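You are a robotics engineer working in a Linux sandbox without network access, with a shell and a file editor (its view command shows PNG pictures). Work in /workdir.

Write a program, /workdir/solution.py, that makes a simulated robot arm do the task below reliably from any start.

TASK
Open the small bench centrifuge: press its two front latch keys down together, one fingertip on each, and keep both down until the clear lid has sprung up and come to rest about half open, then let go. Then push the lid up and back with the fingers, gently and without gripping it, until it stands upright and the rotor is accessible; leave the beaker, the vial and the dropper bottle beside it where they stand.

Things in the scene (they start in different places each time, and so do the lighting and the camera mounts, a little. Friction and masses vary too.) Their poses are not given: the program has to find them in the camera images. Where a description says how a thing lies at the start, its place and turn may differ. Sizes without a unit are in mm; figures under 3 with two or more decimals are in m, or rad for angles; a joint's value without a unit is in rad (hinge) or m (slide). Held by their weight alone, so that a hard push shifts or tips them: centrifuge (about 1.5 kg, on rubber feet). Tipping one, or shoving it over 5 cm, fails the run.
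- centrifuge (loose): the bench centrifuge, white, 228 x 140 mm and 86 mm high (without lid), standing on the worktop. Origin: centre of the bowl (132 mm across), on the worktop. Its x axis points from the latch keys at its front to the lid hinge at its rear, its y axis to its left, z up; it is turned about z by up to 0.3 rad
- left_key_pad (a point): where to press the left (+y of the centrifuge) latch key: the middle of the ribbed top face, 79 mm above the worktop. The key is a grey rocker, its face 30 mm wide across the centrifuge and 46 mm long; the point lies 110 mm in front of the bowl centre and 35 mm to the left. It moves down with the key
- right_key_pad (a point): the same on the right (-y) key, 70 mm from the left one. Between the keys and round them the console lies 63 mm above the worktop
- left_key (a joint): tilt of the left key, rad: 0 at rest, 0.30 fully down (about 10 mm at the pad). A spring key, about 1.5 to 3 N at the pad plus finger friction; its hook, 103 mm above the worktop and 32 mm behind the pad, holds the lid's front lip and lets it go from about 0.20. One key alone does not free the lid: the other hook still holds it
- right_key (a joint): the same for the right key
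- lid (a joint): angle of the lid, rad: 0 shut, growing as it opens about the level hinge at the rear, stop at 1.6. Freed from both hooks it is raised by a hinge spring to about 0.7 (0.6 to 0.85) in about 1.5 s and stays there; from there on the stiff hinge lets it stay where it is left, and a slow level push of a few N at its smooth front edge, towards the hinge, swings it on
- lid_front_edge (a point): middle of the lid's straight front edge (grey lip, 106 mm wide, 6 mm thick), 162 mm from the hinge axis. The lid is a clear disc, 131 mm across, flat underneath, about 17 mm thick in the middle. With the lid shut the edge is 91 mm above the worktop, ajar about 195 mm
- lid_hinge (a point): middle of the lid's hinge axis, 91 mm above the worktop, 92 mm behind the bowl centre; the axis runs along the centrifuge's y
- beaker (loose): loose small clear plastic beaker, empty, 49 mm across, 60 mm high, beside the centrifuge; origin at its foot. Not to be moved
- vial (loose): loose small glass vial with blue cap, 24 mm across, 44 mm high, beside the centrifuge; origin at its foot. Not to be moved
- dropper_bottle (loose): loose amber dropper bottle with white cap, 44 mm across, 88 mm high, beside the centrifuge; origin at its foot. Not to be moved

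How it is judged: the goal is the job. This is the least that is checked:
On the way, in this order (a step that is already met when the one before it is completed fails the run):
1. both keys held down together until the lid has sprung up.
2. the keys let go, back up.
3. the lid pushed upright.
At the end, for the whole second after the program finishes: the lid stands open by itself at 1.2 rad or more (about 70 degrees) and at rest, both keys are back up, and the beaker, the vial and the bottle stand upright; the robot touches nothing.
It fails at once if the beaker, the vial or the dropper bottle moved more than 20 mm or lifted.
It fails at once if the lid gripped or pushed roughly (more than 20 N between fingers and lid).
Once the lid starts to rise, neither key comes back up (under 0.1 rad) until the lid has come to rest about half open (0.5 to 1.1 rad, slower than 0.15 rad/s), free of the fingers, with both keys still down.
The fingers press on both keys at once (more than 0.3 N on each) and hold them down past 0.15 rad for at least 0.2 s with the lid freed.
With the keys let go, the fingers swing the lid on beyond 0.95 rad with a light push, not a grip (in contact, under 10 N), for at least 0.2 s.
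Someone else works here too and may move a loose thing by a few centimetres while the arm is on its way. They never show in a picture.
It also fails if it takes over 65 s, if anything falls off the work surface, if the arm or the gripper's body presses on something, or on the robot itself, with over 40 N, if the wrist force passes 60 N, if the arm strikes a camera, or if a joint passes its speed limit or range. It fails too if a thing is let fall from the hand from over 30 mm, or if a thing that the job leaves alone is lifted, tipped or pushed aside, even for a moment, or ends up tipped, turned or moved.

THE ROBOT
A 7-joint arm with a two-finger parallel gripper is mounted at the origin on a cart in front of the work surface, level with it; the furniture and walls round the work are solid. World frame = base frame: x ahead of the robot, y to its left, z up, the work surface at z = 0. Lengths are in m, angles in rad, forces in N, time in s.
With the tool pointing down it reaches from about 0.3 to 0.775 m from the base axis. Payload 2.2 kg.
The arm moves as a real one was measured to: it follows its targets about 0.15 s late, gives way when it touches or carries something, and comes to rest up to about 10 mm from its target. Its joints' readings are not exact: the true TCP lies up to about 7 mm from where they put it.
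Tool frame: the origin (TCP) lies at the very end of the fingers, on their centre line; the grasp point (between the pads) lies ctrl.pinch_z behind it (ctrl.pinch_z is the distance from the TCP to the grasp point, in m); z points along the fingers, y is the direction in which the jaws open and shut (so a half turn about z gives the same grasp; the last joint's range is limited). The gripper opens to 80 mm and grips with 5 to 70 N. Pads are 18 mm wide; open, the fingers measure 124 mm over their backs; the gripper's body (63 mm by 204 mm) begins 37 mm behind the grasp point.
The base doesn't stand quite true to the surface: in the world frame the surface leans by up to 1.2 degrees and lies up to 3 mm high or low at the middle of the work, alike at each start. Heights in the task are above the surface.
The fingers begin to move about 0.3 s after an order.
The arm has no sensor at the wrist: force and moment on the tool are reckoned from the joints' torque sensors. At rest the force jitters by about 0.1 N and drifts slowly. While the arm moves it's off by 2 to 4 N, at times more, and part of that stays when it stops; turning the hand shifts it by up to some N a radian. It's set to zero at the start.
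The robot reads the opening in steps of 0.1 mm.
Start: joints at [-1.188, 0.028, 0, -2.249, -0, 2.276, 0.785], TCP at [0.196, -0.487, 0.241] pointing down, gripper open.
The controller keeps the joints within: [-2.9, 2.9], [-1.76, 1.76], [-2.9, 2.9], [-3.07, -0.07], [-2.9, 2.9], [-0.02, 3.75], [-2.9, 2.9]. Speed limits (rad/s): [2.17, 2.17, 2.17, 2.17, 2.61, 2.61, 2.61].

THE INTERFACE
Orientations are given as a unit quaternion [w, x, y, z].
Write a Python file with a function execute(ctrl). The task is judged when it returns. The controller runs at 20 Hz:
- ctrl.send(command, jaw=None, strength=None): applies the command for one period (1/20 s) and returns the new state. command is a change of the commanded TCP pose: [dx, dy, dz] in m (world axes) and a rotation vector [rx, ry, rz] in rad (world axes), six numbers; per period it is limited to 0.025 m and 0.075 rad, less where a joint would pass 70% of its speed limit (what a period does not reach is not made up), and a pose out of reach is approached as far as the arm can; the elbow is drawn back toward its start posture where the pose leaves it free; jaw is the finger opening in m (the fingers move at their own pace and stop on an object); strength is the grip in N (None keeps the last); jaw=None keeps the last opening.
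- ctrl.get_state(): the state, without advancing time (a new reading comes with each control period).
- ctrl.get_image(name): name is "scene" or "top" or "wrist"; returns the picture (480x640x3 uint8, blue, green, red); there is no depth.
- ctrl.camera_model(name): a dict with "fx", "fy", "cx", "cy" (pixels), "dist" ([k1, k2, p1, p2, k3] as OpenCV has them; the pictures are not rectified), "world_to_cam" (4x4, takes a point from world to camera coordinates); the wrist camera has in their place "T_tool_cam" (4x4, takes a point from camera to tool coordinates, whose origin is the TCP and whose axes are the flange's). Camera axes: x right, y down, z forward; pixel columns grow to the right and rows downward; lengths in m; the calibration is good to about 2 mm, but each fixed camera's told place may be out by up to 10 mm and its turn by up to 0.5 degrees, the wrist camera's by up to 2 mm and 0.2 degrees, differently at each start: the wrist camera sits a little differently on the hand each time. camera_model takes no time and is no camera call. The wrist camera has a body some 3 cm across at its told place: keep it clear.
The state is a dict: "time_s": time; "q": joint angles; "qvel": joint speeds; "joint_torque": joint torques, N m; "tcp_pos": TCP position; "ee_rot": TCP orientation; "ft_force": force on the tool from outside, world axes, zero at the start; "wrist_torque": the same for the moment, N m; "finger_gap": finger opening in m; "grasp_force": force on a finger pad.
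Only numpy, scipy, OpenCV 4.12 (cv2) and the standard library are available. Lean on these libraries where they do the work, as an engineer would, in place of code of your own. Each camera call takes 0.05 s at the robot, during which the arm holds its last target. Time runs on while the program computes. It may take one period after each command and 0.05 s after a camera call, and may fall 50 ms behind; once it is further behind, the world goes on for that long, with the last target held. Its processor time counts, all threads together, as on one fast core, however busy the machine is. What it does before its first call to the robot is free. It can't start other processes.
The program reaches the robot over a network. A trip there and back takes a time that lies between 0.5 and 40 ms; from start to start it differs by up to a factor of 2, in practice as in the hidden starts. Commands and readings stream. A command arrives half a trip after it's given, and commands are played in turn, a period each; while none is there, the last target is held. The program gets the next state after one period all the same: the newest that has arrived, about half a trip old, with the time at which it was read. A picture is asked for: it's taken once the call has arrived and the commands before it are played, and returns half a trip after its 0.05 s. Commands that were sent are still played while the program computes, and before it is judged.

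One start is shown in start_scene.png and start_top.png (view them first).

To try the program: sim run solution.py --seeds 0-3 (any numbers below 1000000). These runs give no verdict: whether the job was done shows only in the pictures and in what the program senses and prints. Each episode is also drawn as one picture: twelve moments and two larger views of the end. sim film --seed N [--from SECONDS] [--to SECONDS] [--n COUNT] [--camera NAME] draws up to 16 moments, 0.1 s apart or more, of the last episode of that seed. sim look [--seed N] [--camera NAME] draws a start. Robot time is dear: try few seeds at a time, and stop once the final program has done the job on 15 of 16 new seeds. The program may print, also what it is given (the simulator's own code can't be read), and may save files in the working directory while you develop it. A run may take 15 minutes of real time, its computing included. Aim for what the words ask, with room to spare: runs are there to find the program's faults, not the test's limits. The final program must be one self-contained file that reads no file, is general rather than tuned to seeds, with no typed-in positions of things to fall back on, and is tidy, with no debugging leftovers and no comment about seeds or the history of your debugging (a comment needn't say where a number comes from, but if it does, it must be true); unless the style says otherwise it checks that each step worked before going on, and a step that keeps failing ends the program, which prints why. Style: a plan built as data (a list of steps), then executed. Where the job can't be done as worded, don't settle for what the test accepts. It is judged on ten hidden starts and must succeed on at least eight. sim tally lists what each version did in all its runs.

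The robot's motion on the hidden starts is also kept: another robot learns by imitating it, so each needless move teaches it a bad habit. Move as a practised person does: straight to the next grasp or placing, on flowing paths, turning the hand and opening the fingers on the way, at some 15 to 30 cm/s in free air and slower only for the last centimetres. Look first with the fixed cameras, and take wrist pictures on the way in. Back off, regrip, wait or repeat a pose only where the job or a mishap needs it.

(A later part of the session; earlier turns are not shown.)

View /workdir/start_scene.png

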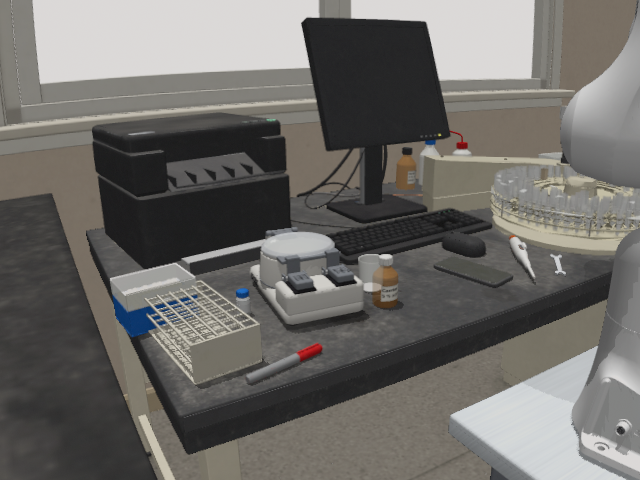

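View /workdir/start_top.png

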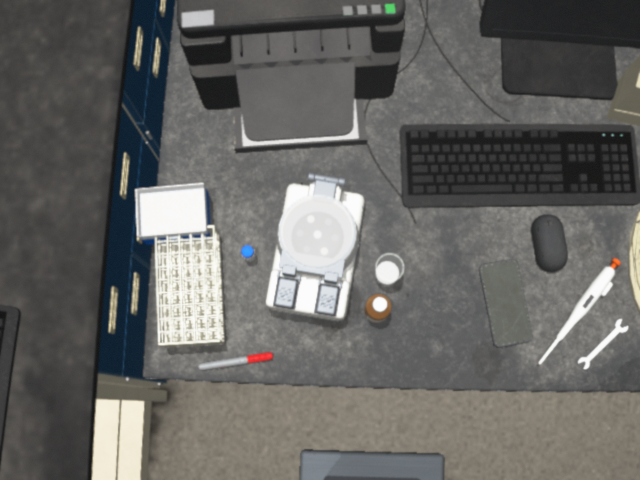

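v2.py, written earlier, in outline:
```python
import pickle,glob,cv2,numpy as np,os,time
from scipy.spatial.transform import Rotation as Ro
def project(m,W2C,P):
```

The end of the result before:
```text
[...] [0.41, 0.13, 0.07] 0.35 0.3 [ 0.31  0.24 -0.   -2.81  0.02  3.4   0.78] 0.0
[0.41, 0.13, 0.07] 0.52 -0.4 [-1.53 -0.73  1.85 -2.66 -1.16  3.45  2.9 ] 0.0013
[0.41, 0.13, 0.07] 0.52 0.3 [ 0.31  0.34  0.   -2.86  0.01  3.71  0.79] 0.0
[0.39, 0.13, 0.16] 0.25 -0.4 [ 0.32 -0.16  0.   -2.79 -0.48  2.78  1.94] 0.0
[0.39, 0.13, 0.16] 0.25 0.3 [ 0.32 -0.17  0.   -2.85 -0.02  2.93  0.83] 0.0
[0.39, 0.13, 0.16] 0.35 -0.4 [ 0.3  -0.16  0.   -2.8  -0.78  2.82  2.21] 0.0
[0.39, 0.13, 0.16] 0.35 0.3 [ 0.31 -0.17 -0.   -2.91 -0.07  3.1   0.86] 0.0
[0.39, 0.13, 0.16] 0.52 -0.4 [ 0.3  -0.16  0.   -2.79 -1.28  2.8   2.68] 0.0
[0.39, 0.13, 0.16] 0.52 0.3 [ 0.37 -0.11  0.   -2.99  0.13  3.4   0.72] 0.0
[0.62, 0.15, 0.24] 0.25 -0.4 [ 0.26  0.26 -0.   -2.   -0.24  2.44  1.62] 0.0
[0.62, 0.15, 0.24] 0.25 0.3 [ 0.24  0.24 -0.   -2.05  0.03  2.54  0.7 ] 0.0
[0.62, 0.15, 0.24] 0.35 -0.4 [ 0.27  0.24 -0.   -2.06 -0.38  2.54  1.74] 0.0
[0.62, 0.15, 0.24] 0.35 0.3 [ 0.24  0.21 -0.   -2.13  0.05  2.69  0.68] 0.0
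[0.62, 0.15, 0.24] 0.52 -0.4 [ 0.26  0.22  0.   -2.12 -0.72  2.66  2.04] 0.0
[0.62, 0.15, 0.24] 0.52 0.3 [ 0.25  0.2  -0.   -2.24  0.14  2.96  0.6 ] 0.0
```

```bash
cd /workdir; cat > probe2.py <<'E'
import numpy as np, cv2, pickle, time
from scipy.spatial.transform import Rotation as Ro
from scipy.interpolate import CubicSpline
def project(m,W2C,P):
    c=P@W2C[:3,:3].T+W2C[:3,3]; n=c[...,:2]/c[...,2:]
    n=n*(1+m['dist'][0]*(n**2).sum(-1,keepdims=True))
    return n*[m['fx'],m['fy']]+[m['cx'],m['cy']]
def templ(yaw,res):
    n=int(.16/res); g=np.arange(-n,n+1)*res
    X,Y=np.meshgrid(g,g,indexing='ij'); x=np.cos(yaw)*X+np.sin(yaw)*Y; y=-np.sin(yaw)*X+np.cos(yaw)*Y
    T=np.zeros_like(X,np.float32)
    T[(x>-.138)&(x<.09)&(abs(y)<.068)]=1
    T[(abs(x+.108)<.027)&(abs(abs(y)-.035)<.019)]=0
    return T
def execute(ctrl):
    m=ctrl.camera_model('top');im=ctrl.get_image('top');res=.003
    X,Y=np.meshgrid(np.arange(.2,.9,res),np.arange(-.3,.55,res),indexing='ij')
    uv=project(m,m['world_to_cam'],np.dstack([X,Y,X*0+.07])).astype('f4')
    g=cv2.remap(cv2.cvtColor(im,6),uv,None,1).astype('f4');b=[]
    for yaw in np.arange(-.6,.61,.04):
        T=templ(yaw,res);r=cv2.matchTemplate(g,T,cv2.TM_CCOEFF_NORMED);_,v,_,l=cv2.minMaxLoc(r);n=len(T)//2
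        b.append((v,X[l[1]+n,0],Y[0,l[0]+n],yaw))
    v,x0,y0,yaw=max(b);print(max(b))
    C=lambda x,z:np.array([x0+np.cos(yaw)*x,y0+np.sin(yaw)*x,z])
    s=ctrl.get_state();p=s['tcp_pos'].copy();R=Ro.from_quat(s['ee_rot'],scalar_first=True)
    y_s=np.arctan2(*R.as_matrix()[1::-1,0])
    ori=lambda y,t:Ro.from_euler('ZYX',[y,t,np.pi])
    log=[];pics=[]
    def go(pn,Rn,jaw=.06):
        nonlocal p,R,s
        s=ctrl.send(np.r_[pn-p,(Rn*R.inv()).as_rotvec()],jaw=jaw);p,R=pn,Rn;log.append((s,p,R.as_quat()))
    def pic(n):
        a=ctrl.get_state();im=ctrl.get_image(n);pics.append((n,a,im,ctrl.get_state()))
    p0=p.copy();p1=C(-.112,.2);N=84
    for i in range(1,N+1):
        u=i/N;a=.2;w=(u*u/(2*a) if u<a else (u-a/2 if u<1-a else 1-a-(1-u)**2/(2*a)))/(1-a)
        go(p0+(p1-p0)*w,ori(y_s+(np.pi+yaw-y_s)*w,.12*w))
        if i in(66,72,78,84):pic('wrist')
    for z in(.2,.16,.125,.105):
        p0=p.copy();p1=C(-.112,z)
        for i in range(1,11):go(p0+(p1-p0)*(1-np.cos(np.pi*i/10))/2,R)
        for i in range(10):go(p,R)
        pic('wrist')
    pic('top');pic('scene')
    pickle.dump(dict(log=log,pics=pics,c=(x0,y0,yaw),cams={n:ctrl.camera_model(n) for n in('top','scene','wrist')}),open('data/hover_%d.pkl'%(int(x0*1000)*1000+int(y0*1000)),'wb'))
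E
sim run probe2.py --seeds 0-2; ls data pics
cat > v3.py <<'E'
import pickle,glob,cv2,numpy as np,os
from scipy.spatial.transform import Rotation as Ro
np.set_printoptions(precision=3,suppress=True,linewidth=200)
fs=sorted(glob.glob('data/hover*.pkl'),key=os.path.getmtime)
d=pickle.load(open(fs[0],'rb'));I=[p[2] for p in d['pics']][1:]
cv2.imwrite('T.png',np.vstack([np.hstack(I[i:i+3]) for i in(0,3,6)]))
for s,p,q in d['log'][::4]:
    print(round(s['time_s'],3),p,(s['tcp_pos']-p)*1000,(Ro.from_quat(s['ee_rot'],scalar_first=True)*Ro.from_quat(q).inv()).as_rotvec(),s['ft_force'].round(1),s['q'].round(2))
for p in d['pics']:print(p[1]['time_s'],p[3]['time_s'])
E
python3 v3.py
```

View /workdir/T.png

```text
seed 0: ran (10.16 s)
  peaks (forces smoothed over 0.04 s; joint_speed as a share of its limit): {'wrist_N': 1.39, 'joint_speed': 0.3}
  printed:
    (0.8135632276535034, np.float64(0.5690000000000004), np.float64(0.1320000000000004), np.float64(-0.31999999999999973))
seed 1: ran (10.16 s)
  peaks (forces smoothed over 0.04 s; joint_speed as a share of its limit): {'wrist_N': 1.27, 'joint_speed': 0.38}
  printed:
    (0.8137412071228027, np.float64(0.5150000000000003), np.float64(0.1530000000000004), np.float64(0.2800000000000008))
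seed 2: ran (10.17 s)
  peaks (forces smoothed over 0.04 s; joint_speed as a share of its limit): {'wrist_N': 1.38, 'joint_speed': 0.31}
  printed:
    (0.7779425978660583, np.float64(0.5420000000000003), np.float64(0.1440000000000004), np.float64(-0.2799999999999997))
seed 0 drawn, picture: /workdir/pics/film_11_0.png
seed 1 drawn, picture: /workdir/pics/film_11_1.png
seed 2 drawn, picture: /workdir/pics/film_11_2.png
3 run
data:
hover_515153.pkl
hover_542144.pkl
hover_569132.pkl
start_19950.pkl
start_20134.pkl
start_28033.pkl
start_39068.pkl
start_55814.pkl
start_79805.pkl
start_87828.pkl
start_88532.pkl

pics:
film_11_0.png
film_11_1.png
film_11_2.png
0.108 [ 0.196 -0.486  0.241] [-0.09  -0.246 -0.017] [ 0.002  0.001 -0.002] [ 0.1 -0.1  0. ] [-1.19  0.03  0.   -2.25  0.    2.28  0.79]
0.308 [ 0.198 -0.479  0.24 ] [-2.277 -6.429  0.172] [ 0.001  0.    -0.051] [-0.3  0.6  0.5] [-1.19  0.03  0.   -2.25 -0.    2.28  0.79]
0.508 [ 0.203 -0.464  0.239] [ -3.488 -15.955  -2.486] [ 0.006  0.003 -0.121] [-0.5 -0.1  1.4] [-1.18  0.03  0.01 -2.26  0.    2.28  0.75]
0.708 [ 0.212 -0.441  0.238] [ -3.734 -24.606  -4.474] [ 0.013  0.006 -0.186] [-1.5 -0.9 -1.9] [-1.17  0.01  0.02 -2.29  0.    2.28  0.66]
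0.908 [ 0.223 -0.408  0.235] [ -5.211 -31.122  -3.276] [ 0.017  0.008 -0.25 ] [1.5 2.3 1.2] [-1.15 -0.04  0.04 -2.35 -0.    2.28  0.52]
1.108 [ 0.235 -0.372  0.233] [ -5.455 -32.262  -2.739] [ 0.024  0.013 -0.282] [ 1.7  1.5 -1.2] [-1.11 -0.1   0.05 -2.42  0.    2.28  0.34]
1.308 [ 0.248 -0.336  0.231] [ -5.373 -30.564  -2.184] [ 0.029  0.017 -0.287] [1.2 3.8 1.4] [-1.05 -0.16  0.07 -2.5   0.    2.28  0.14]
1.508 [ 0.261 -0.3    0.228] [ -5.722 -29.992  -2.03 ] [ 0.03   0.019 -0.289] [ 1.3  2.6 -0.1] [-0.99 -0.23  0.08 -2.57  0.    2.29 -0.06]
1.708 [ 0.273 -0.264  0.226] [ -5.784 -29.467  -2.06 ] [ 0.031  0.02  -0.29 ] [1.2 2.7 0.1] [-0.91 -0.29  0.09 -2.64  0.    2.3  -0.25]
1.908 [ 0.286 -0.227  0.223] [ -5.994 -29.005  -1.916] [ 0.031  0.021 -0.291] [1.5 2.7 1.2] [-0.83 -0.34  0.1  -2.69  0.    2.31 -0.43]
2.108 [ 0.298 -0.191  0.221] [ -6.382 -28.595  -1.687] [ 0.03   0.023 -0.292] [1.4 4.  0.5] [-0.73 -0.38  0.11 -2.74  0.    2.32 -0.61]
2.308 [ 0.311 -0.155  0.218] [ -6.878 -28.263  -1.423] [ 0.029  0.025 -0.292] [-1.6  5.2 -0.6] [-0.63 -0.42  0.12 -2.78 -0.    2.33 -0.77]
2.508 [ 0.324 -0.119  0.216] [ -7.479 -28.016  -1.136] [ 0.027  0.026 -0.293] [-3.1  6.5 -1.3] [-0.53 -0.45  0.12 -2.82 -0.    2.35 -0.94]
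2.708 [ 0.336 -0.083  0.214] [ -8.11  -27.84   -0.822] [ 0.025  0.028 -0.293] [-2.4  7.2  0. ] [-0.42 -0.46  0.13 -2.84  0.    2.37 -1.1 ]
2.908 [ 0.349 -0.046  0.211] [ -9.095 -27.793   0.039] [ 0.022  0.027 -0.294] [-3.9  5.1 -0.8] [-0.31 -0.46  0.13 -2.85 -0.    2.4  -1.26]
3.108 [ 0.361 -0.01   0.209] [-11.513 -27.829   3.148] [ 0.017  0.022 -0.294] [-3.4  4.3 -1.6] [-0.2  -0.46  0.13 -2.85 -0.    2.43 -1.43]
3.308 [0.374 0.026 0.206] [-15.202 -27.933   4.611] [ 0.011  0.014 -0.293] [-5.6  4.2 -0.2] [-0.1  -0.45  0.13 -2.85 -0.    2.47 -1.6 ]
3.567 [0.386 0.061 0.204] [-15.484 -22.767   3.767] [ 0.005  0.012 -0.249] [-3.9  3.1 -0.5] [ 0.01 -0.4   0.12 -2.83 -0.    2.51 -1.8 ]
3.825 [0.396 0.089 0.202] [-11.848 -15.012   3.963] [-0.001  0.009 -0.167] [-4.1  4.  -2.7] [ 0.1  -0.34  0.1  -2.79 -0.    2.55 -2.02]
4.025 [0.403 0.109 0.201] [-11.527 -17.119   2.594] [-0.006  0.013 -0.161] [-6.9  1.3 -1.2] [ 0.15 -0.3   0.09 -2.76 -0.    2.56 -2.13]
4.283 [0.407 0.12  0.2  ] [-8.126 -9.518  1.642] [-0.013  0.012 -0.087] [-5.6  2.4 -0.3] [ 0.2  -0.26  0.08 -2.73 -0.    2.57 -2.25]
4.55 [0.407 0.122 0.2  ] [-5.343 -4.674  0.786] [-0.017  0.012 -0.028] [-4.6  1.  -1.7] [ 0.23 -0.24  0.06 -2.71 -0.    2.57 -2.32]
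4.75 [0.407 0.122 0.2  ] [-4.84  -4.446  0.478] [-0.017  0.013 -0.017] [-5.   1.  -0.6] [ 0.23 -0.24  0.06 -2.71 -0.    2.57 -2.33]
4.95 [0.407 0.122 0.2  ] [-4.819 -4.505  0.501] [-0.016  0.013 -0.015] [-4.7  0.7 -0.2] [ 0.23 -0.24  0.06 -2.71 -0.    2.57 -2.33]
5.15 [0.407 0.122 0.2  ] [-4.864 -4.33   0.509] [-0.016  0.013 -0.015] [-4.7  1.   0.4] [ 0.24 -0.24  0.05 -2.71 -0.    2.57 -2.33]
5.35 [0.407 0.122 0.2  ] [-4.882 -4.26   0.526] [-0.015  0.013 -0.015] [-4.7  1.1  0.4] [ 0.24 -0.24  0.05 -2.71 -0.    2.57 -2.33]
5.608 [0.407 0.122 0.199] [-4.906 -4.172  1.511] [-0.015  0.014 -0.015] [-4.9  1.   0.6] [ 0.24 -0.24  0.05 -2.71 -0.    2.57 -2.33]
5.808 [0.407 0.122 0.18 ] [-4.698 -4.014 18.767] [-0.014  0.014 -0.015] [-4.7  0.2  1.6] [ 0.24 -0.23  0.05 -2.71 -0.    2.58 -2.33]
6.008 [0.407 0.122 0.161] [-5.597 -3.868 18.438] [-0.013  0.019 -0.014] [-5.2  1.7  0.6] [ 0.24 -0.18  0.05 -2.72 -0.    2.64 -2.33]
6.208 [0.407 0.122 0.16 ] [-4.949 -3.471 -0.92 ] [-0.011  0.023 -0.015] [-6.   2.4 -0.1] [ 0.24 -0.12  0.05 -2.72 -0.    2.7  -2.33]
6.408 [0.407 0.122 0.16 ] [-3.563 -3.075 -2.197] [-0.009  0.02  -0.015] [-7.   2.5  0.3] [ 0.25 -0.11  0.04 -2.72 -0.    2.71 -2.33]
6.667 [0.407 0.122 0.159] [-3.141 -2.828 -0.969] [-0.009  0.019 -0.015] [-5.7  2.5 -0.2] [ 0.25 -0.11  0.04 -2.72 -0.    2.71 -2.33]
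6.867 [0.407 0.122 0.143] [-3.162 -2.811 15.221] [-0.009  0.019 -0.015] [-5.1  3.   0.3] [ 0.25 -0.11  0.04 -2.72 -0.    2.71 -2.33]
7.067 [0.407 0.122 0.126] [-5.3   -3.102 17.496] [-0.007  0.021 -0.015] [-3.4 -0.5  1.2] [ 0.25 -0.08  0.04 -2.73 -0.    2.75 -2.33]
7.267 [0.407 0.122 0.125] [-5.747 -3.143 -0.01 ] [-0.006  0.024 -0.015] [-4.7  1.   0. ] [ 0.25 -0.02  0.04 -2.73 -0.    2.81 -2.33]
7.467 [0.407 0.122 0.125] [-4.185 -2.696 -1.347] [-0.005  0.021 -0.015] [-6.2  1.5  0.2] [ 0.25 -0.01  0.04 -2.73 -0.    2.82 -2.33]
7.733 [0.407 0.122 0.125] [-3.621 -2.427 -0.453] [-0.004  0.019 -0.015] [-6.1  1.9  0.8] [ 0.25 -0.01  0.03 -2.73 -0.    2.82 -2.33]
7.933 [0.407 0.122 0.115] [-3.654 -2.441  8.941] [-0.004  0.02  -0.015] [-5.9  1.5  1.2] [ 0.25 -0.01  0.03 -2.73 -0.    2.82 -2.33]
8.133 [0.407 0.122 0.105] [-4.178 -2.457 11.458] [-0.004  0.022 -0.015] [-3.3  2.6  2.7] [ 0.26  0.01  0.03 -2.73 -0.    2.84 -2.33]
8.333 [0.407 0.122 0.105] [-4.932 -2.648  0.967] [-0.003  0.024 -0.016] [-3.3  1.1  1. ] [ 0.26  0.05  0.03 -2.73 -0.    2.87 -2.33]
8.533 [0.407 0.122 0.105] [-4.431 -2.488 -0.141] [-0.003  0.021 -0.016] [-5.   1.6  1.4] [ 0.26  0.05  0.03 -2.73 -0.    2.88 -2.33]
3.3583 3.4167
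3.7167 3.775
4.075 4.1333
4.4333 4.5
5.5 5.5583
6.5583 6.6167
7.6167 7.6833
8.6833 8.75
8.75 8.8
8.8 8.8583
```

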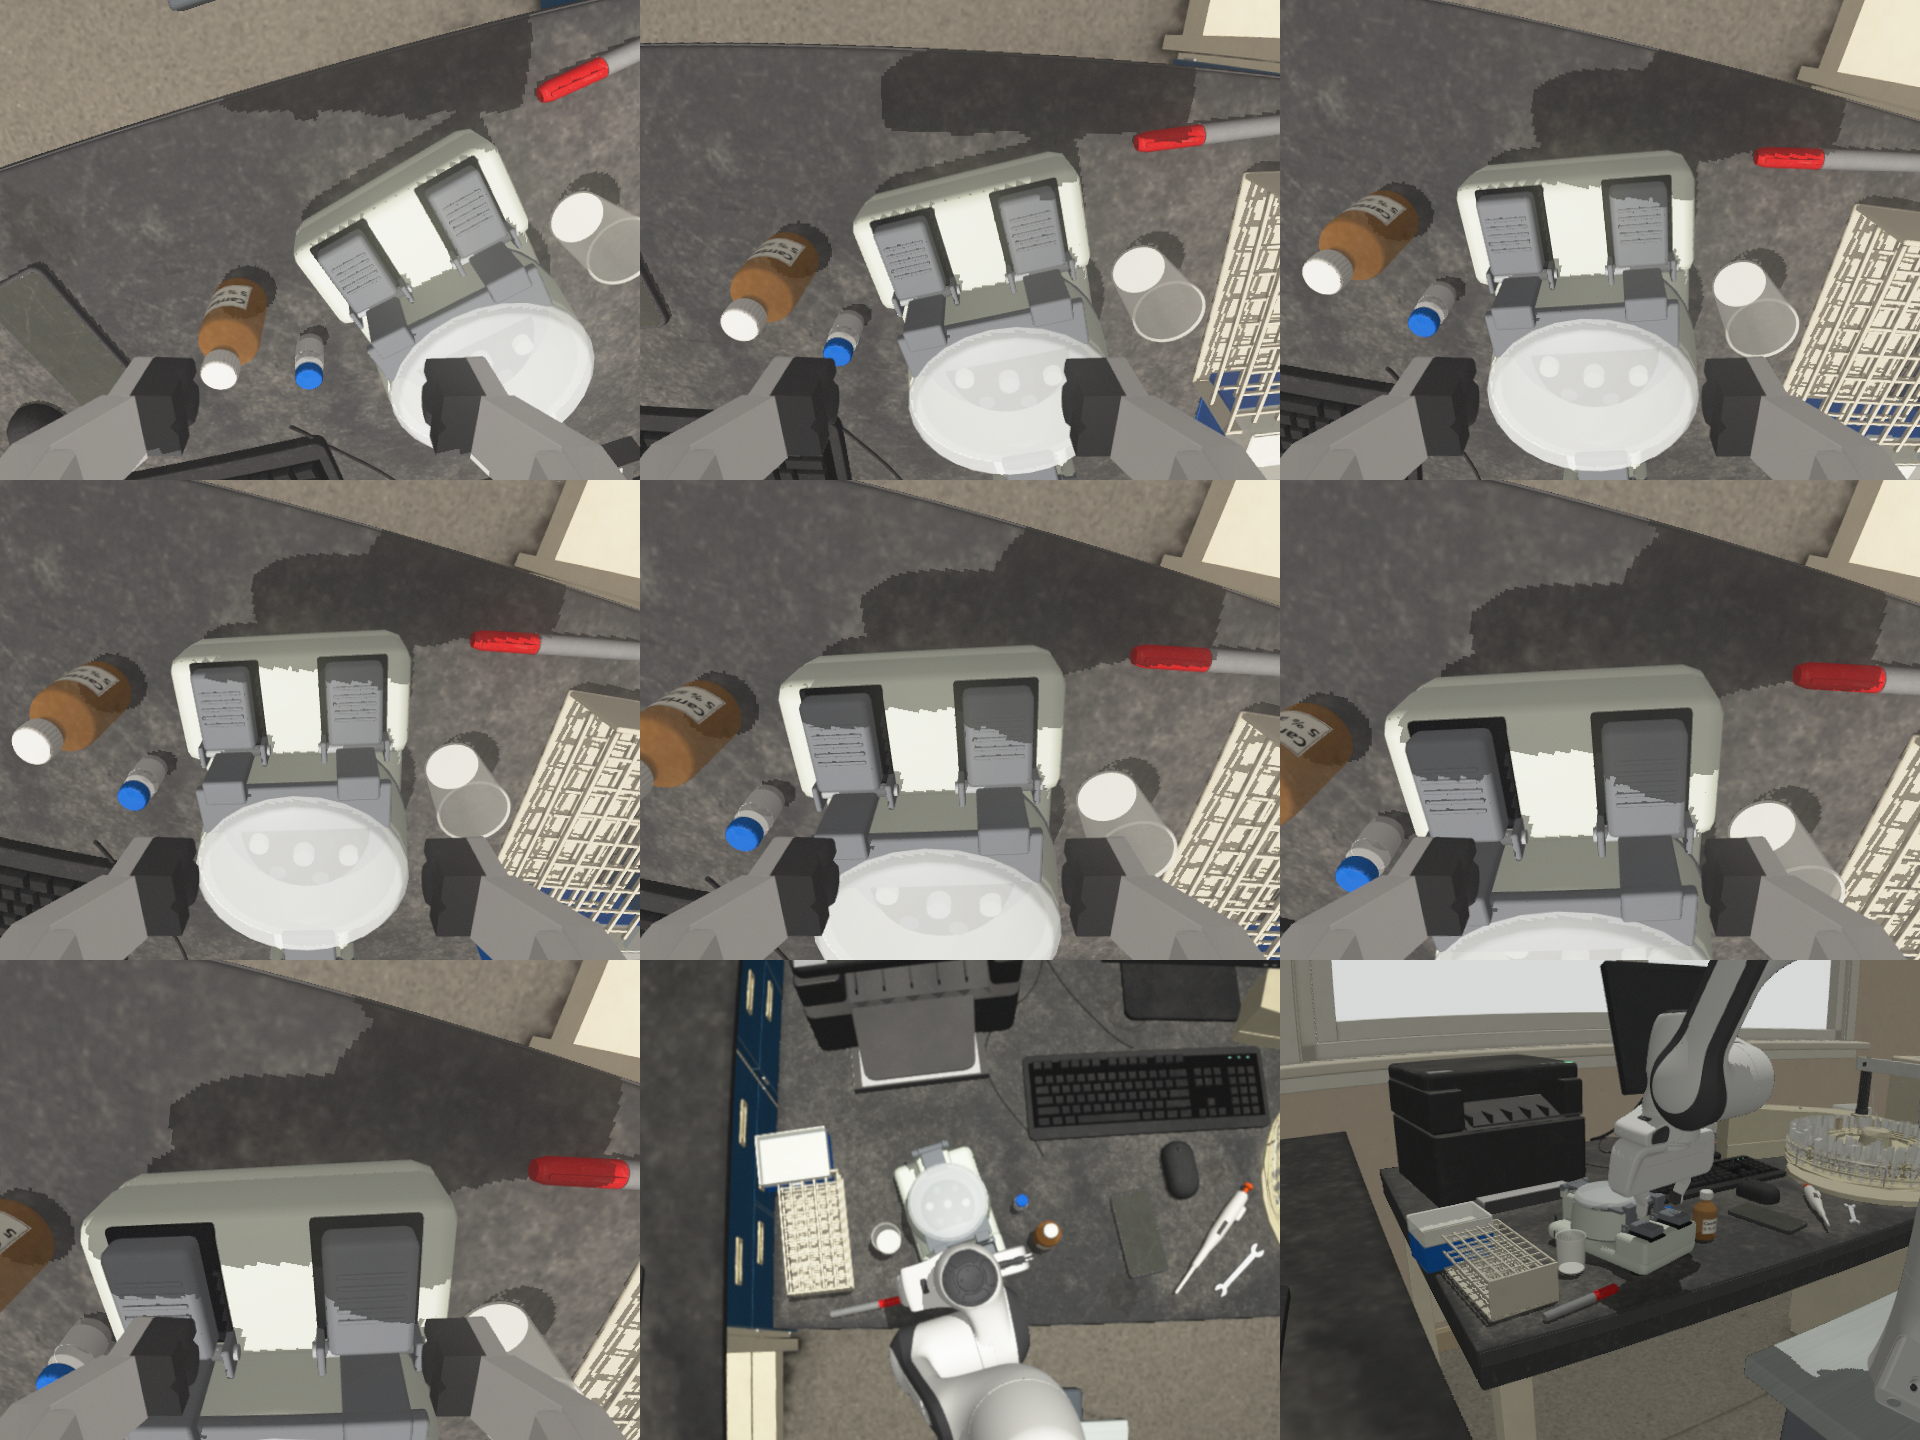

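```bash
cd /workdir; cat > v4.py <<'E'
import pickle,glob,cv2,numpy as np,os
from scipy.spatial.transform import Rotation as Ro
from v2 import project
fs=sorted(glob.glob('data/hover*.pkl'));O=[]
for f in fs:
  d=pickle.load(open(f,'rb'));m=d['cams']['wrist'];x0,y0,yaw=d['c'];row=[]
  for k,z in((4,.063),(6,.063),(4,.079)):
    n,s,im,_=d['pics'][k];T=np.eye(4);T[:3,:3]=Ro.from_quat(s['ee_rot'],scalar_first=True).as_matrix();T[:3,3]=s['tcp_pos']
    x,y=np.meshgrid(np.arange(-.03,-.16,-.00025),np.arange(.08,-.08,-.00025),indexing='ij')
    uv=project(m,np.linalg.inv(T@m['T_tool_cam']),np.dstack([x0+np.cos(yaw)*x-np.sin(yaw)*y,y0+np.sin(yaw)*x+np.cos(yaw)*y,x*0+z])).astype('f4')
    o=cv2.remap(im,uv,None,2);o[::40,::4]=(0,0,255);o[::4,::40]=(0,0,255);row.append(o[:520,:640])
  O.append(np.hstack(row))
cv2.imwrite('T.png',np.vstack(O))
E
python3 v4.py
```

View /workdir/T.png

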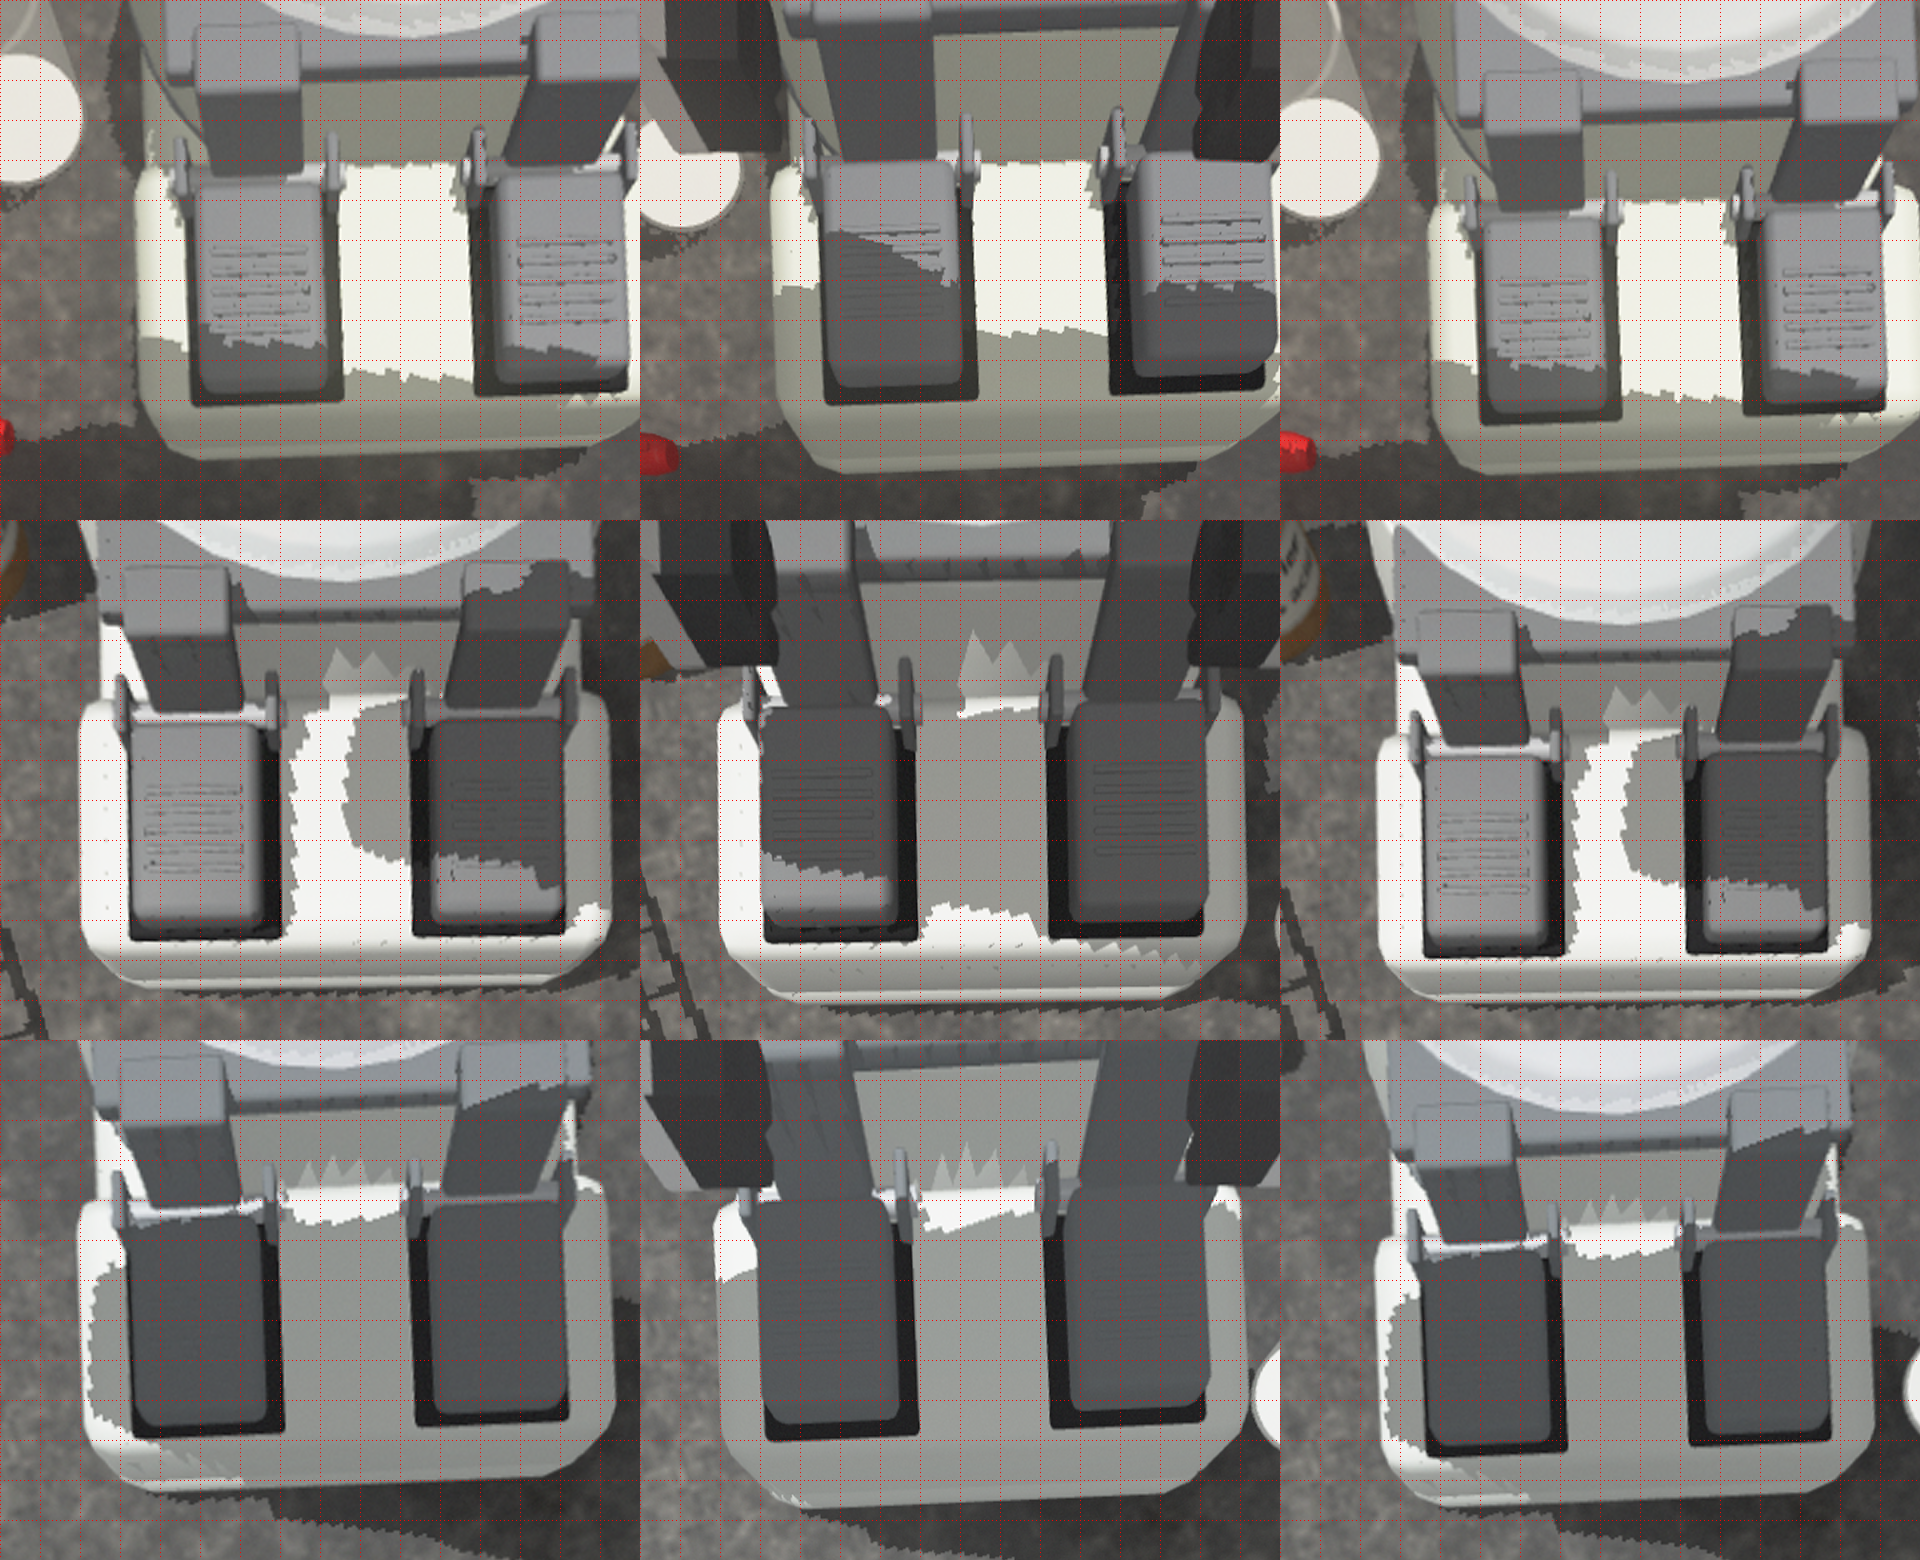

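```bash
cd /workdir; cat > percep.py <<'E'
"""Open the bench centrifuge: press both latch keys, let the lid spring up, push it upright.

The centrifuge's place is a vector (x, y, z, yaw). The top camera finds it roughly, the wrist
camera refines it on the way in, and all motions are laid out in the centrifuge's own frame.
"""
from dataclasses import dataclass, field
from typing import Callable

import cv2
import numpy as np
from scipy.interpolate import BPoly, CubicHermiteSpline
from scipy.ndimage import gaussian_filter1d, map_coordinates
from scipy.optimize import least_squares
from scipy.spatial.transform import Rotation

cv2.setNumThreads(1)

# The centrifuge in its own frame.
BODY_X, BODY_HALF_WIDTH = (-0.138, 0.090), 0.068
CONSOLE_Z = 0.0635
KEY_Y, KEY_Z = 0.035, 0.079
WELL_X, WELL_HALF_WIDTH = (-0.132, -0.082), 0.0188   # the dark recess round each key
HINGE = np.array([0.092, 0.0, 0.091])
LID_LENGTH, LID_RADIUS, LIP_HALF_WIDTH = 0.162, 0.0655, 0.053


class StepFailed(Exception):
    """A step did not have the effect it should have had."""


# ---------------------------------------------------------------- seeing

def to_world(place, points):
    """World coordinates of points given in the frame of a centrifuge standing at `place`."""
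    c, s = np.cos(place[3]), np.sin(place[3])
    return np.asarray(points) @ np.array([[c, s, 0], [-s, c, 0], [0, 0, 1]]) + place[:3]


class View:
    """A picture and the camera that took it."""

    def __init__(self, image, model, world_to_cam):
        self.grey = cv2.cvtColor(image, cv2.COLOR_BGR2GRAY).astype(np.float32)
        self.model, self.world_to_cam = model, world_to_cam

    def pixels(self, points):
        m = self.model
        cam = points @ self.world_to_cam[:3, :3].T + self.world_to_cam[:3, 3]
        ray = cam[..., :2] / np.maximum(cam[..., 2:], 1e-3)
        r2 = np.minimum((ray ** 2).sum(-1, keepdims=True), 1.2)
        k1, k2, _, _, k3 = m["dist"]
        return ray * (1 + r2 * (k1 + r2 * (k2 + r2 * k3))) * [m["fx"], m["fy"]] + [m["cx"], m["cy"]]

    def sample(self, points):
        """Brightness at a two-dimensional array of world points."""
        return cv2.remap(self.grey, self.pixels(points).astype(np.float32), None,
                         cv2.INTER_LINEAR, borderMode=cv2.BORDER_REPLICATE)


def grid(x_range, y_range, cell):
    return np.meshgrid(np.arange(*x_range, cell), np.arange(*y_range, cell), indexing="ij")


def match_outline(view, around, reach, turns, window, cell):
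    """Find the white body with its two dark wells within `reach` of a place: (score, place).

    `window` is the x and y range of the part of the centrifuge that is looked for.
    """
    x, y = grid(*window, cell)
    body = (x > BODY_X[0]) & (x < BODY_X[1]) & (abs(y) < BODY_HALF_WIDTH)
    wells = (x > WELL_X[0]) & (x < WELL_X[1]) & (abs(abs(y) - KEY_Y) < WELL_HALF_WIDTH)
    template = (body & ~wells).astype(np.float32)
    x, y = grid(*[(low - reach, high + reach) for low, high in window], cell)
    plane = np.dstack([x, y, np.full_like(x, CONSOLE_Z)])
    found = []
    for turn in turns:
        turned = around + [0, 0, 0, turn]
        flat = np.log(view.sample(to_world(turned, plane)) + 20)
        _, score, _, (col, row) = cv2.minMaxLoc(cv2.matchTemplate(flat, template, cv2.TM_CCOEFF_NORMED))
        origin = to_world(turned, [row * cell - reach, col * cell - reach, 0])
        found.append((score, np.append(origin, turned[3])))
    return max(found, key=lambda f: f[0])


def well_edges():
    """Points on those edges of the wells that show from the front, and normals into the wells."""
    inner, outer = KEY_Y - WELL_HALF_WIDTH, KEY_Y + WELL_HALF_WIDTH
    rows = []
    for side in (1, -1):
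        rows += [(WELL_X[0], side * y, 1, 0) for y in np.linspace(inner + 0.003, outer - 0.003, 10)]
        rows += [(WELL_X[0] + d, side * inner, 0, side) for d in np.linspace(0.003, 0.032, 10)]
        rows += [(WELL_X[0] + d, side * outer, 0, -side) for d in np.linspace(0.0012, 0.003, 4)]
    rows = np.array(rows)
    return np.insert(rows[:, :2], 2, CONSOLE_Z, axis=1), np.insert(rows[:, 2:], 2, 0, axis=1)


def fit_wells(view, place):
    """Refine a place on the edges of the wells: (share of the edge points that agree, place)."""
    points, normals = well_edges()
    height = place[2]
    for span in (0.006, 0.003, 0.0015):
        offsets = np.arange(-span, span, 0.0001)
        scans = to_world(place, points[:, None] + offsets[:, None] * normals[:, None])
        darkening = -gaussian_filter1d(np.sqrt(view.sample(scans)), 4, axis=1, order=1)
        clear = darkening.max(1) > 0.12
        seen = view.pixels(scans[np.arange(len(points)), darkening.argmax(1)])
        along = view.pixels(to_world(place, points + np.cross(normals, [0, 0, 0.001])))
        along -= view.pixels(to_world(place, points))
        across = along[:, ::-1] * [1, -1] / np.linalg.norm(along, axis=1, keepdims=True)

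        def misfit(p):
            pixels = ((view.pixels(to_world(p, points)) - seen) * across).sum(1)
            return np.append(pixels * clear, (p[2] - height) / 0.01)

        fit = least_squares(misfit, place, loss="soft_l1", f_scale=0.5,
                            x_scale=[1, 1, 1, 10], max_nfev=8, ftol=1e-3)
        place = fit.x
    return np.mean(clear & (abs(fit.fun[:-1]) < 1.0)), place


def locate_from_above(view):
    """Search all that the top camera sees of the worktop near its middle: (score, place)."""
    cam_to_world = np.linalg.inv(view.world_to_cam)
    eye, axis = cam_to_world[:3, 3], cam_to_world[:3, 2]
    middle = np.append(eye - axis * eye[2] / axis[2], 0)
    window = ((-0.16, 0.12), (-0.09, 0.09))
    _, place = match_outline(view, middle, 0.24, np.linspace(-0.6, 0.6, 13), window, 0.006)
    return match_outline(view, place, 0.015, np.linspace(-0.1, 0.1, 9), window, 0.0025)


def locate_from_wrist(view, expected):
    """The place as the wrist camera sees it, or None if the keys do not show clearly."""
    share, place = fit_wells(view, expected)
    if share < 0.85:
        window = ((-0.140, -0.090), (-0.064, 0.064))
        _, place = match_outline(view, expected, 0.07, np.linspace(-0.3, 0.3, 11), window, 0.0025)
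        share, place = fit_wells(view, place)
    return place if share >= 0.75 and abs(place[2]) < 0.025 else None
E
cat > t1.py <<'E'
from percep import *
import pickle,glob,time
np.set_printoptions(precision=4,suppress=True,linewidth=200)
for f in sorted(glob.glob('data/start*.pkl')):
    m,im=pickle.load(open(f,'rb'))['top'];t=time.process_time();print(locate_from_above(View(im,m,m['world_to_cam'])),time.process_time()-t)
for f in sorted(glob.glob('data/hover*.pkl')):
  d=pickle.load(open(f,'rb'));m=d['cams']['wrist'];x0,y0,yaw=d['c'];print(d['c'])
  for n,s0,im,s1 in d['pics'][:8]:
    out=[]
    for s in(s0,s1):
      T=np.eye(4);T[:3,:3]=Rotation.from_quat(s['ee_rot'],scalar_first=True).as_matrix();T[:3,3]=s['tcp_pos']
      t=time.process_time();v=View(im,m,np.linalg.inv(T@m['T_tool_cam']));p=locate_from_wrist(v,np.array([x0+.03,y0-.02,0,yaw+.1]));t=time.process_time()-t
      out+=[None if p is None else (np.r_[to_world(p,[-.11,0,0]),p[3]],round(fit_wells(v,p)[0],2).item()),round(t,3)]
    print(round(s['tcp_pos'][2],3),round(s1['time_s']-s0['time_s'],3),*out)
E
python3 t1.py
```

```text
(0.8224160075187683, array([ 0.5235,  0.1437,  0.    , -0.225 ])) 0.027820570999999905
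(0.8220353722572327, array([ 0.5426,  0.1314,  0.    , -0.1   ])) 0.023576628999999905
(0.7735275626182556, array([ 0.5413,  0.1465,  0.    , -0.275 ])) 0.02338863899999999
(0.8323166966438293, array([0.5475, 0.0845, 0.    , 0.05  ])) 0.023572788999999927
(0.8137455582618713, array([ 0.5613,  0.1374,  0.    , -0.125 ])) 0.02409252900000003
(0.829395055770874, array([0.5146, 0.1536, 0.    , 0.3   ])) 0.023014949000000007
(0.8433812856674194, array([ 0.5475,  0.093 ,  0.    , -0.4   ])) 0.022853298000000022
(0.8337743878364563, array([ 0.5719,  0.1331,  0.    , -0.3   ])) 0.023797808999999948
(np.float64(0.5150000000000003), np.float64(0.1530000000000004), np.float64(0.2800000000000008))
0.21 0.058 (array([0.4118, 0.1003, 0.0017, 0.3027]), 1.0) 0.025 (array([0.4077, 0.1143, 0.0008, 0.3848]), 1.0) 0.022
0.207 0.058 (array([0.4134, 0.1006, 0.0023, 0.3058]), 1.0) 0.021 (array([0.4137, 0.1118, 0.002 , 0.3748]), 1.0) 0.02
0.203 0.058 (array([0.4151, 0.1016, 0.0024, 0.3092]), 1.0) 0.02 (array([0.417 , 0.1074, 0.002 , 0.3517]), 1.0) 0.022
0.201 0.067 (array([0.416 , 0.1023, 0.0028, 0.312 ]), 1.0) 0.021 (array([0.417 , 0.1042, 0.0026, 0.3285]), 1.0) 0.02
0.201 0.058 (array([0.4163, 0.1026, 0.0026, 0.3145]), 1.0) 0.021 (array([0.4163, 0.1026, 0.0026, 0.3146]), 1.0) 0.02
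0.158 0.058 (array([0.4162, 0.1034, 0.0027, 0.316 ]), 1.0) 0.021 (array([0.4162, 0.1034, 0.0026, 0.316 ]), 1.0) 0.02
0.124 0.067 (array([0.416 , 0.1039, 0.0025, 0.3167]), 1.0) 0.02 (array([0.416 , 0.1039, 0.0025, 0.3167]), 1.0) 0.021
0.105 0.067 (array([0.4158, 0.1042, 0.0024, 0.3158]), 0.96) 0.022 (array([0.4158, 0.1042, 0.0024, 0.316 ]), 0.94) 0.022
(np.float64(0.5420000000000003), np.float64(0.1440000000000004), np.float64(-0.2799999999999997))
0.211 0.058 None 0.022 None 0.021
0.207 0.067 (array([ 0.4293,  0.168 ,  0.0017, -0.2717]), 0.98) 0.021 (array([ 0.4291,  0.1811,  0.0013, -0.204 ]), 0.98) 0.02
0.203 0.058 (array([ 0.4305,  0.1686,  0.0024, -0.267 ]), 1.0) 0.021 (array([ 0.4318,  0.1749,  0.0022, -0.2309]), 1.0) 0.021
0.201 0.067 (array([ 0.4312,  0.1691,  0.0024, -0.2657]), 1.0) 0.02 (array([ 0.432 ,  0.1709,  0.0023, -0.252 ]), 1.0) 0.02
0.201 0.058 (array([ 0.4314,  0.1692,  0.0021, -0.2655]), 1.0) 0.021 (array([ 0.4314,  0.1692,  0.0022, -0.2651]), 1.0) 0.021
0.158 0.067 (array([ 0.4312,  0.1699,  0.0024, -0.2647]), 1.0) 0.021 (array([ 0.4312,  0.1699,  0.0025, -0.2646]), 1.0) 0.021
0.124 0.058 (array([ 0.431 ,  0.1704,  0.0022, -0.2628]), 1.0) 0.021 (array([ 0.431 ,  0.1703,  0.0021, -0.2628]), 1.0) 0.02
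0.105 0.067 (array([ 0.4307,  0.1706,  0.0022, -0.2626]), 0.96) 0.02 (array([ 0.4307,  0.1707,  0.0022, -0.2626]), 0.96) 0.021
(np.float64(0.5690000000000004), np.float64(0.1320000000000004), np.float64(-0.31999999999999973))
0.211 0.058 None 0.021 None 0.02
0.207 0.058 (array([ 0.4637,  0.1575,  0.0019, -0.2866]), 1.0) 0.02 (array([ 0.4641,  0.1695,  0.0016, -0.2273]), 1.0) 0.02
0.203 0.058 (array([ 0.4649,  0.1583,  0.0023, -0.2823]), 1.0) 0.02 (array([ 0.4667,  0.1647,  0.0021, -0.2463]), 1.0) 0.016
0.201 0.067 (array([ 0.4659,  0.1588,  0.0022, -0.2796]), 1.0) 0.02 (array([ 0.4668,  0.1608,  0.002 , -0.266 ]), 1.0) 0.019
0.201 0.058 (array([ 0.466 ,  0.1592,  0.0024, -0.2778]), 1.0) 0.02 (array([ 0.466 ,  0.1592,  0.0024, -0.2775]), 1.0) 0.02
0.158 0.058 (array([ 0.4658,  0.1601,  0.0027, -0.2765]), 1.0) 0.021 (array([ 0.4658,  0.16  ,  0.0026, -0.2767]), 1.0) 0.021
0.124 0.067 (array([ 0.4655,  0.1608,  0.0025, -0.2753]), 0.98) 0.016 (array([ 0.4655,  0.1607,  0.0024, -0.2753]), 0.98) 0.016
0.105 0.067 (array([ 0.4652,  0.1612,  0.0024, -0.2746]), 0.94) 0.016 (array([ 0.4653,  0.1611,  0.0024, -0.2745]), 0.94) 0.016
```

```bash
cd /workdir; cat > motion.py <<'E'


# ---------------------------------------------------------------- moving

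PERIOD = 0.05
LAG = 0.16            # how late the arm follows its targets
JAW = 0.060           # puts the middles of the fingertips one key spacing apart
TILT = 0.15           # fingertips lead, so the gripper's body leans away from the lid
PRESS_X = -0.113


def hand_rotation(heading, tilt):
    return Rotation.from_euler("ZYX", [heading, tilt, np.pi])


def rotation_of(state):
    return Rotation.from_quat(np.roll(state["ee_rot"], -1))


def ramp(t, duration, blend):
    """Progress from 0 to 1 at an even speed that is taken up and shed smoothly over `blend`."""
    def run_up(x):
        u = np.clip(x / blend, 0, 1)
        return blend * (u ** 3 - u ** 4 / 2) + max(x - blend, 0)
    return (run_up(t) - run_up(t - duration + blend)) / (duration - blend)


class Arm:
    """Streams poses to the controller and trims away the arm's steady tracking error."""

    def __init__(self, ctrl):
        self.ctrl = ctrl
        self.state = ctrl.get_state()
        self.position, self.rotation = np.array(self.state["tcp_pos"]), rotation_of(self.state)
        self.sent = self.position, self.rotation
        self.trim = np.zeros(6)
        self.history = []
        self.forces = [np.array(self.state["ft_force"])]

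    def step(self, position, rotation, trim_rate=0.0):
        """Aim at a pose for one period."""
        self.position, self.rotation = position, rotation
        self.history = self.history[-9:] + [(self.state["time_s"], position, rotation)]
        if trim_rate:
            self.trim += trim_rate * PERIOD * self.error()
            self.trim = np.clip(self.trim, -np.repeat([0.015, 0.05], 3), np.repeat([0.015, 0.05], 3))
        target = position + self.trim[:3], Rotation.from_rotvec(self.trim[3:]) * rotation
        move, turn = target[0] - self.sent[0], (target[1] * self.sent[1].inv()).as_rotvec()
        move, turn = limit(move, 0.024), limit(turn, 0.074)
        self.sent = self.sent[0] + move, Rotation.from_rotvec(turn) * self.sent[1]
        self.state = self.ctrl.send(np.concatenate([move, turn]), jaw=JAW)
        self.forces.append(np.array(self.state["ft_force"]))

    def hold(self, seconds):
        for _ in range(round(seconds / PERIOD)):
            self.step(self.position, self.rotation)

    def error(self):
        """The pose asked for one lag ago less the pose measured now."""
        times, positions, rotations = zip(*self.history)
        errors = np.hstack([np.array(positions) - self.state["tcp_pos"],
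                            (Rotation.concatenate(rotations) * rotation_of(self.state).inv()).as_rotvec()])
        then = self.state["time_s"] - LAG - PERIOD / 2
        return np.array([np.interp(then, times, column) for column in errors.T])

    def force(self, readings=2):
        return np.mean(self.forces[-readings:], axis=0)

    def look(self, camera):
        before = self.ctrl.get_state()
        image = self.ctrl.get_image(camera)
        self.state = after = self.ctrl.get_state()
        model = self.ctrl.camera_model(camera)
        if camera != "wrist":
            return View(image, model, np.asarray(model["world_to_cam"]))
        # The picture shows the start of the period that the camera call takes.
        share = 1 - PERIOD / max(after["time_s"] - before["time_s"], PERIOD)
        turn = (rotation_of(after) * rotation_of(before).inv()).as_rotvec()
        tool = np.eye(4)
        tool[:3, :3] = (Rotation.from_rotvec(share * turn) * rotation_of(before)).as_matrix()
        tool[:3, 3] = (1 - share) * np.asarray(before["tcp_pos"]) + share * np.asarray(after["tcp_pos"])
        return View(image, model, np.linalg.inv(tool @ model["T_tool_cam"]))


def limit(vector, length):
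    return vector * min(1.0, length / max(np.linalg.norm(vector), 1e-12))
E
cat > steps0.py <<'E'

class Job: pass
def lid_edge(a): return HINGE+LID_LENGTH*np.array([-np.cos(a),0,np.sin(a)])
def execute(ctrl):
    arm=Arm(ctrl)
    sc,place=locate_from_above(arm.look('top'));print(sc,place)
    start=arm.position;h0=np.arctan2(*arm.rotation.as_matrix()[1::-1,0])
    T=(np.pi+place[3]-h0)/1.42+.6
    z=CubicHermiteSpline([0,T-1.1,T+.45],[start[2],.21,.095],[0,-.03,-.03])
    aim=place.copy();mid=place.copy();t=0;looks=list(T+np.array([-.6,-.3,0,.2,.4]))
    while t<T+.45:
        t+=PERIOD
        mid+=(place-mid)*.4;aim+=(mid-aim)*.4
        p=start+(to_world(aim,[PRESS_X,0,0])-start)*ramp(t,T-.2,.8);p[2]=z(t)+aim[2]
        w=ramp(t,T,.6)
        arm.step(p,hand_rotation(h0+(np.pi+aim[3]-h0)*w,TILT*w),2.0*(t>T-1.2))
        if looks and t>looks[0]:
            looks.pop(0);r=locate_from_wrist(arm.look('wrist'),place);print(round(t-T,2),r)
            if r is not None:place=r
    zz=z(t);f0=arm.force(5)
    while zz>.055 and arm.force()[2]-f0[2]<10:
        zz-=(.03 if zz>.07 else .015)*PERIOD;mid+=(place-mid)*.4;aim+=(mid-aim)*.4
        arm.step(to_world(aim,[PRESS_X,0,zz]),hand_rotation(np.pi+aim[3],TILT),2.0*(zz>.08))
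    print('z',zz,arm.trim)
    for i in range(10):
        arm.look('top');arm.hold(.2)
    arm.look('wrist');arm.look('scene')
    A=np.linspace(.5,1.53,8);off=np.array([-.010,0,-.015])
    P=[[PRESS_X,0,zz],[PRESS_X,0,.10]]+[lid_edge(a)+off for a in A]
    ts=np.r_[0,.5,1.1+(A-.5)/.55];ts[-1]+=.25
    V=[[0,0,0],[0,0,.12]]+[.55*LID_LENGTH*np.array([np.sin(a),0,np.cos(a)]) for a in A];V[-1]=[0,0,0]
    sp=CubicHermiteSpline(ts,P,V)
    for t in np.arange(PERIOD,ts[-1]+PERIOD,PERIOD):
        arm.step(to_world(aim,sp(min(t,ts[-1]))),arm.rotation,1.5*(t>.6))
    arm.hold(.3);arm.look('wrist');arm.look('scene')
    a=np.array(P[-1]);b=np.array([-.07,0,.26])
    for t in np.arange(PERIOD,1.01,PERIOD):arm.step(to_world(aim,a+(b-a)*ramp(t,1,.4)),arm.rotation)
    arm.hold(.3)
    for n in('wrist','scene','top'):arm.look(n)
    ctrl.note['place']=place
E
cat > rec.py <<'E'


_execute=execute
def execute(ctrl):
    import pickle
    np.set_printoptions(precision=4,suppress=True,linewidth=200)
    class P:
        pinch_z=ctrl.pinch_z;log=[];pics=[];note={}
        def get_state(s):return ctrl.get_state()
        def camera_model(s,n):return ctrl.camera_model(n)
        def send(s,c,**k):
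            r=ctrl.send(c,**k);s.log.append((r,c));return r
        def get_image(s,n):
            a=ctrl.get_state();im=ctrl.get_image(n);s.pics.append((n,a,im,ctrl.get_state()));return im
    p=P();cams={n:ctrl.camera_model(n) for n in('top','scene','wrist')}
    try:_execute(p)
    finally:
        tag=int(abs(cams['top']['world_to_cam'][0,3])*1e7)%100000;print('tag',tag)
        pickle.dump(dict(log=p.log,pics=p.pics,note=p.note,cams=cams),open('data/run_%d.pkl'%tag,'wb'))
E
cat percep.py motion.py steps0.py rec.py > dev.py; sim run dev.py --seeds 0-2
```

```text
seed 0: ran (14.99 s, 0.05 s of it while the program computed)
  peaks (forces smoothed over 0.04 s; joint_speed as a share of its limit): {'wrist_N': 22.64, 'joint_speed': 0.41}
  printed:
    0.8338565230369568 [ 0.5719  0.1331  0.     -0.3   ]
    -0.59 [ 0.5699  0.1287  0.0026 -0.2783]
    -0.29 [ 0.5712  0.1293  0.0029 -0.277 ]
    0.01 [ 0.5714  0.1302  0.0023 -0.2761]
    0.21 [ 0.5713  0.1308  0.0017 -0.2742]
    0.41 [ 0.5711  0.1312  0.0022 -0.2739]
    z 0.05939562341109908 [ 0.0036  0.0035 -0.0026  0.0038 -0.0231  0.0042]
    tag 85069
seed 1: ran (15.14 s)
  peaks (forces smoothed over 0.04 s; joint_speed as a share of its limit): {'wrist_N': 11.24, 'joint_speed': 0.54}
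  printed:
    0.8294056057929993 [0.5146 0.1536 0.     0.3   ]
    -0.56 [0.5186 0.1365 0.0027 0.3161]
    -0.26 [0.5202 0.1371 0.0025 0.3151]
    0.04 [0.5203 0.1379 0.0024 0.3159]
    0.24 [0.5202 0.1384 0.0019 0.3162]
    0.44 [0.5201 0.1386 0.0023 0.3166]
    z 0.06319538105755218 [ 0.0033  0.0028 -0.0025  0.0077 -0.024  -0.0001]
    tag 23914
seed 2: ran (14.9 s)
  peaks (forces smoothed over 0.04 s; joint_speed as a share of its limit): {'wrist_N': 17.73, 'joint_speed': 0.36}
  printed:
    0.7735474109649658 [ 0.5413  0.1465  0.     -0.275 ]
    -0.56 None
    -0.26 [ 0.538   0.1421  0.0014 -0.2522]
    0.04 [ 0.5372  0.1413  0.0019 -0.2628]
    0.24 [ 0.537   0.1419  0.0015 -0.262 ]
    0.44 [ 0.5368  0.1421  0.0018 -0.2625]
    z 0.060833248516781874 [ 0.0029  0.0038 -0.0027  0.0072 -0.021   0.0035]
    tag 1437
seed 0 drawn, picture: /workdir/pics/film_14_0.png
seed 1 drawn, picture: /workdir/pics/film_14_1.png
seed 2 drawn, picture: /workdir/pics/film_14_2.png
3 run
```

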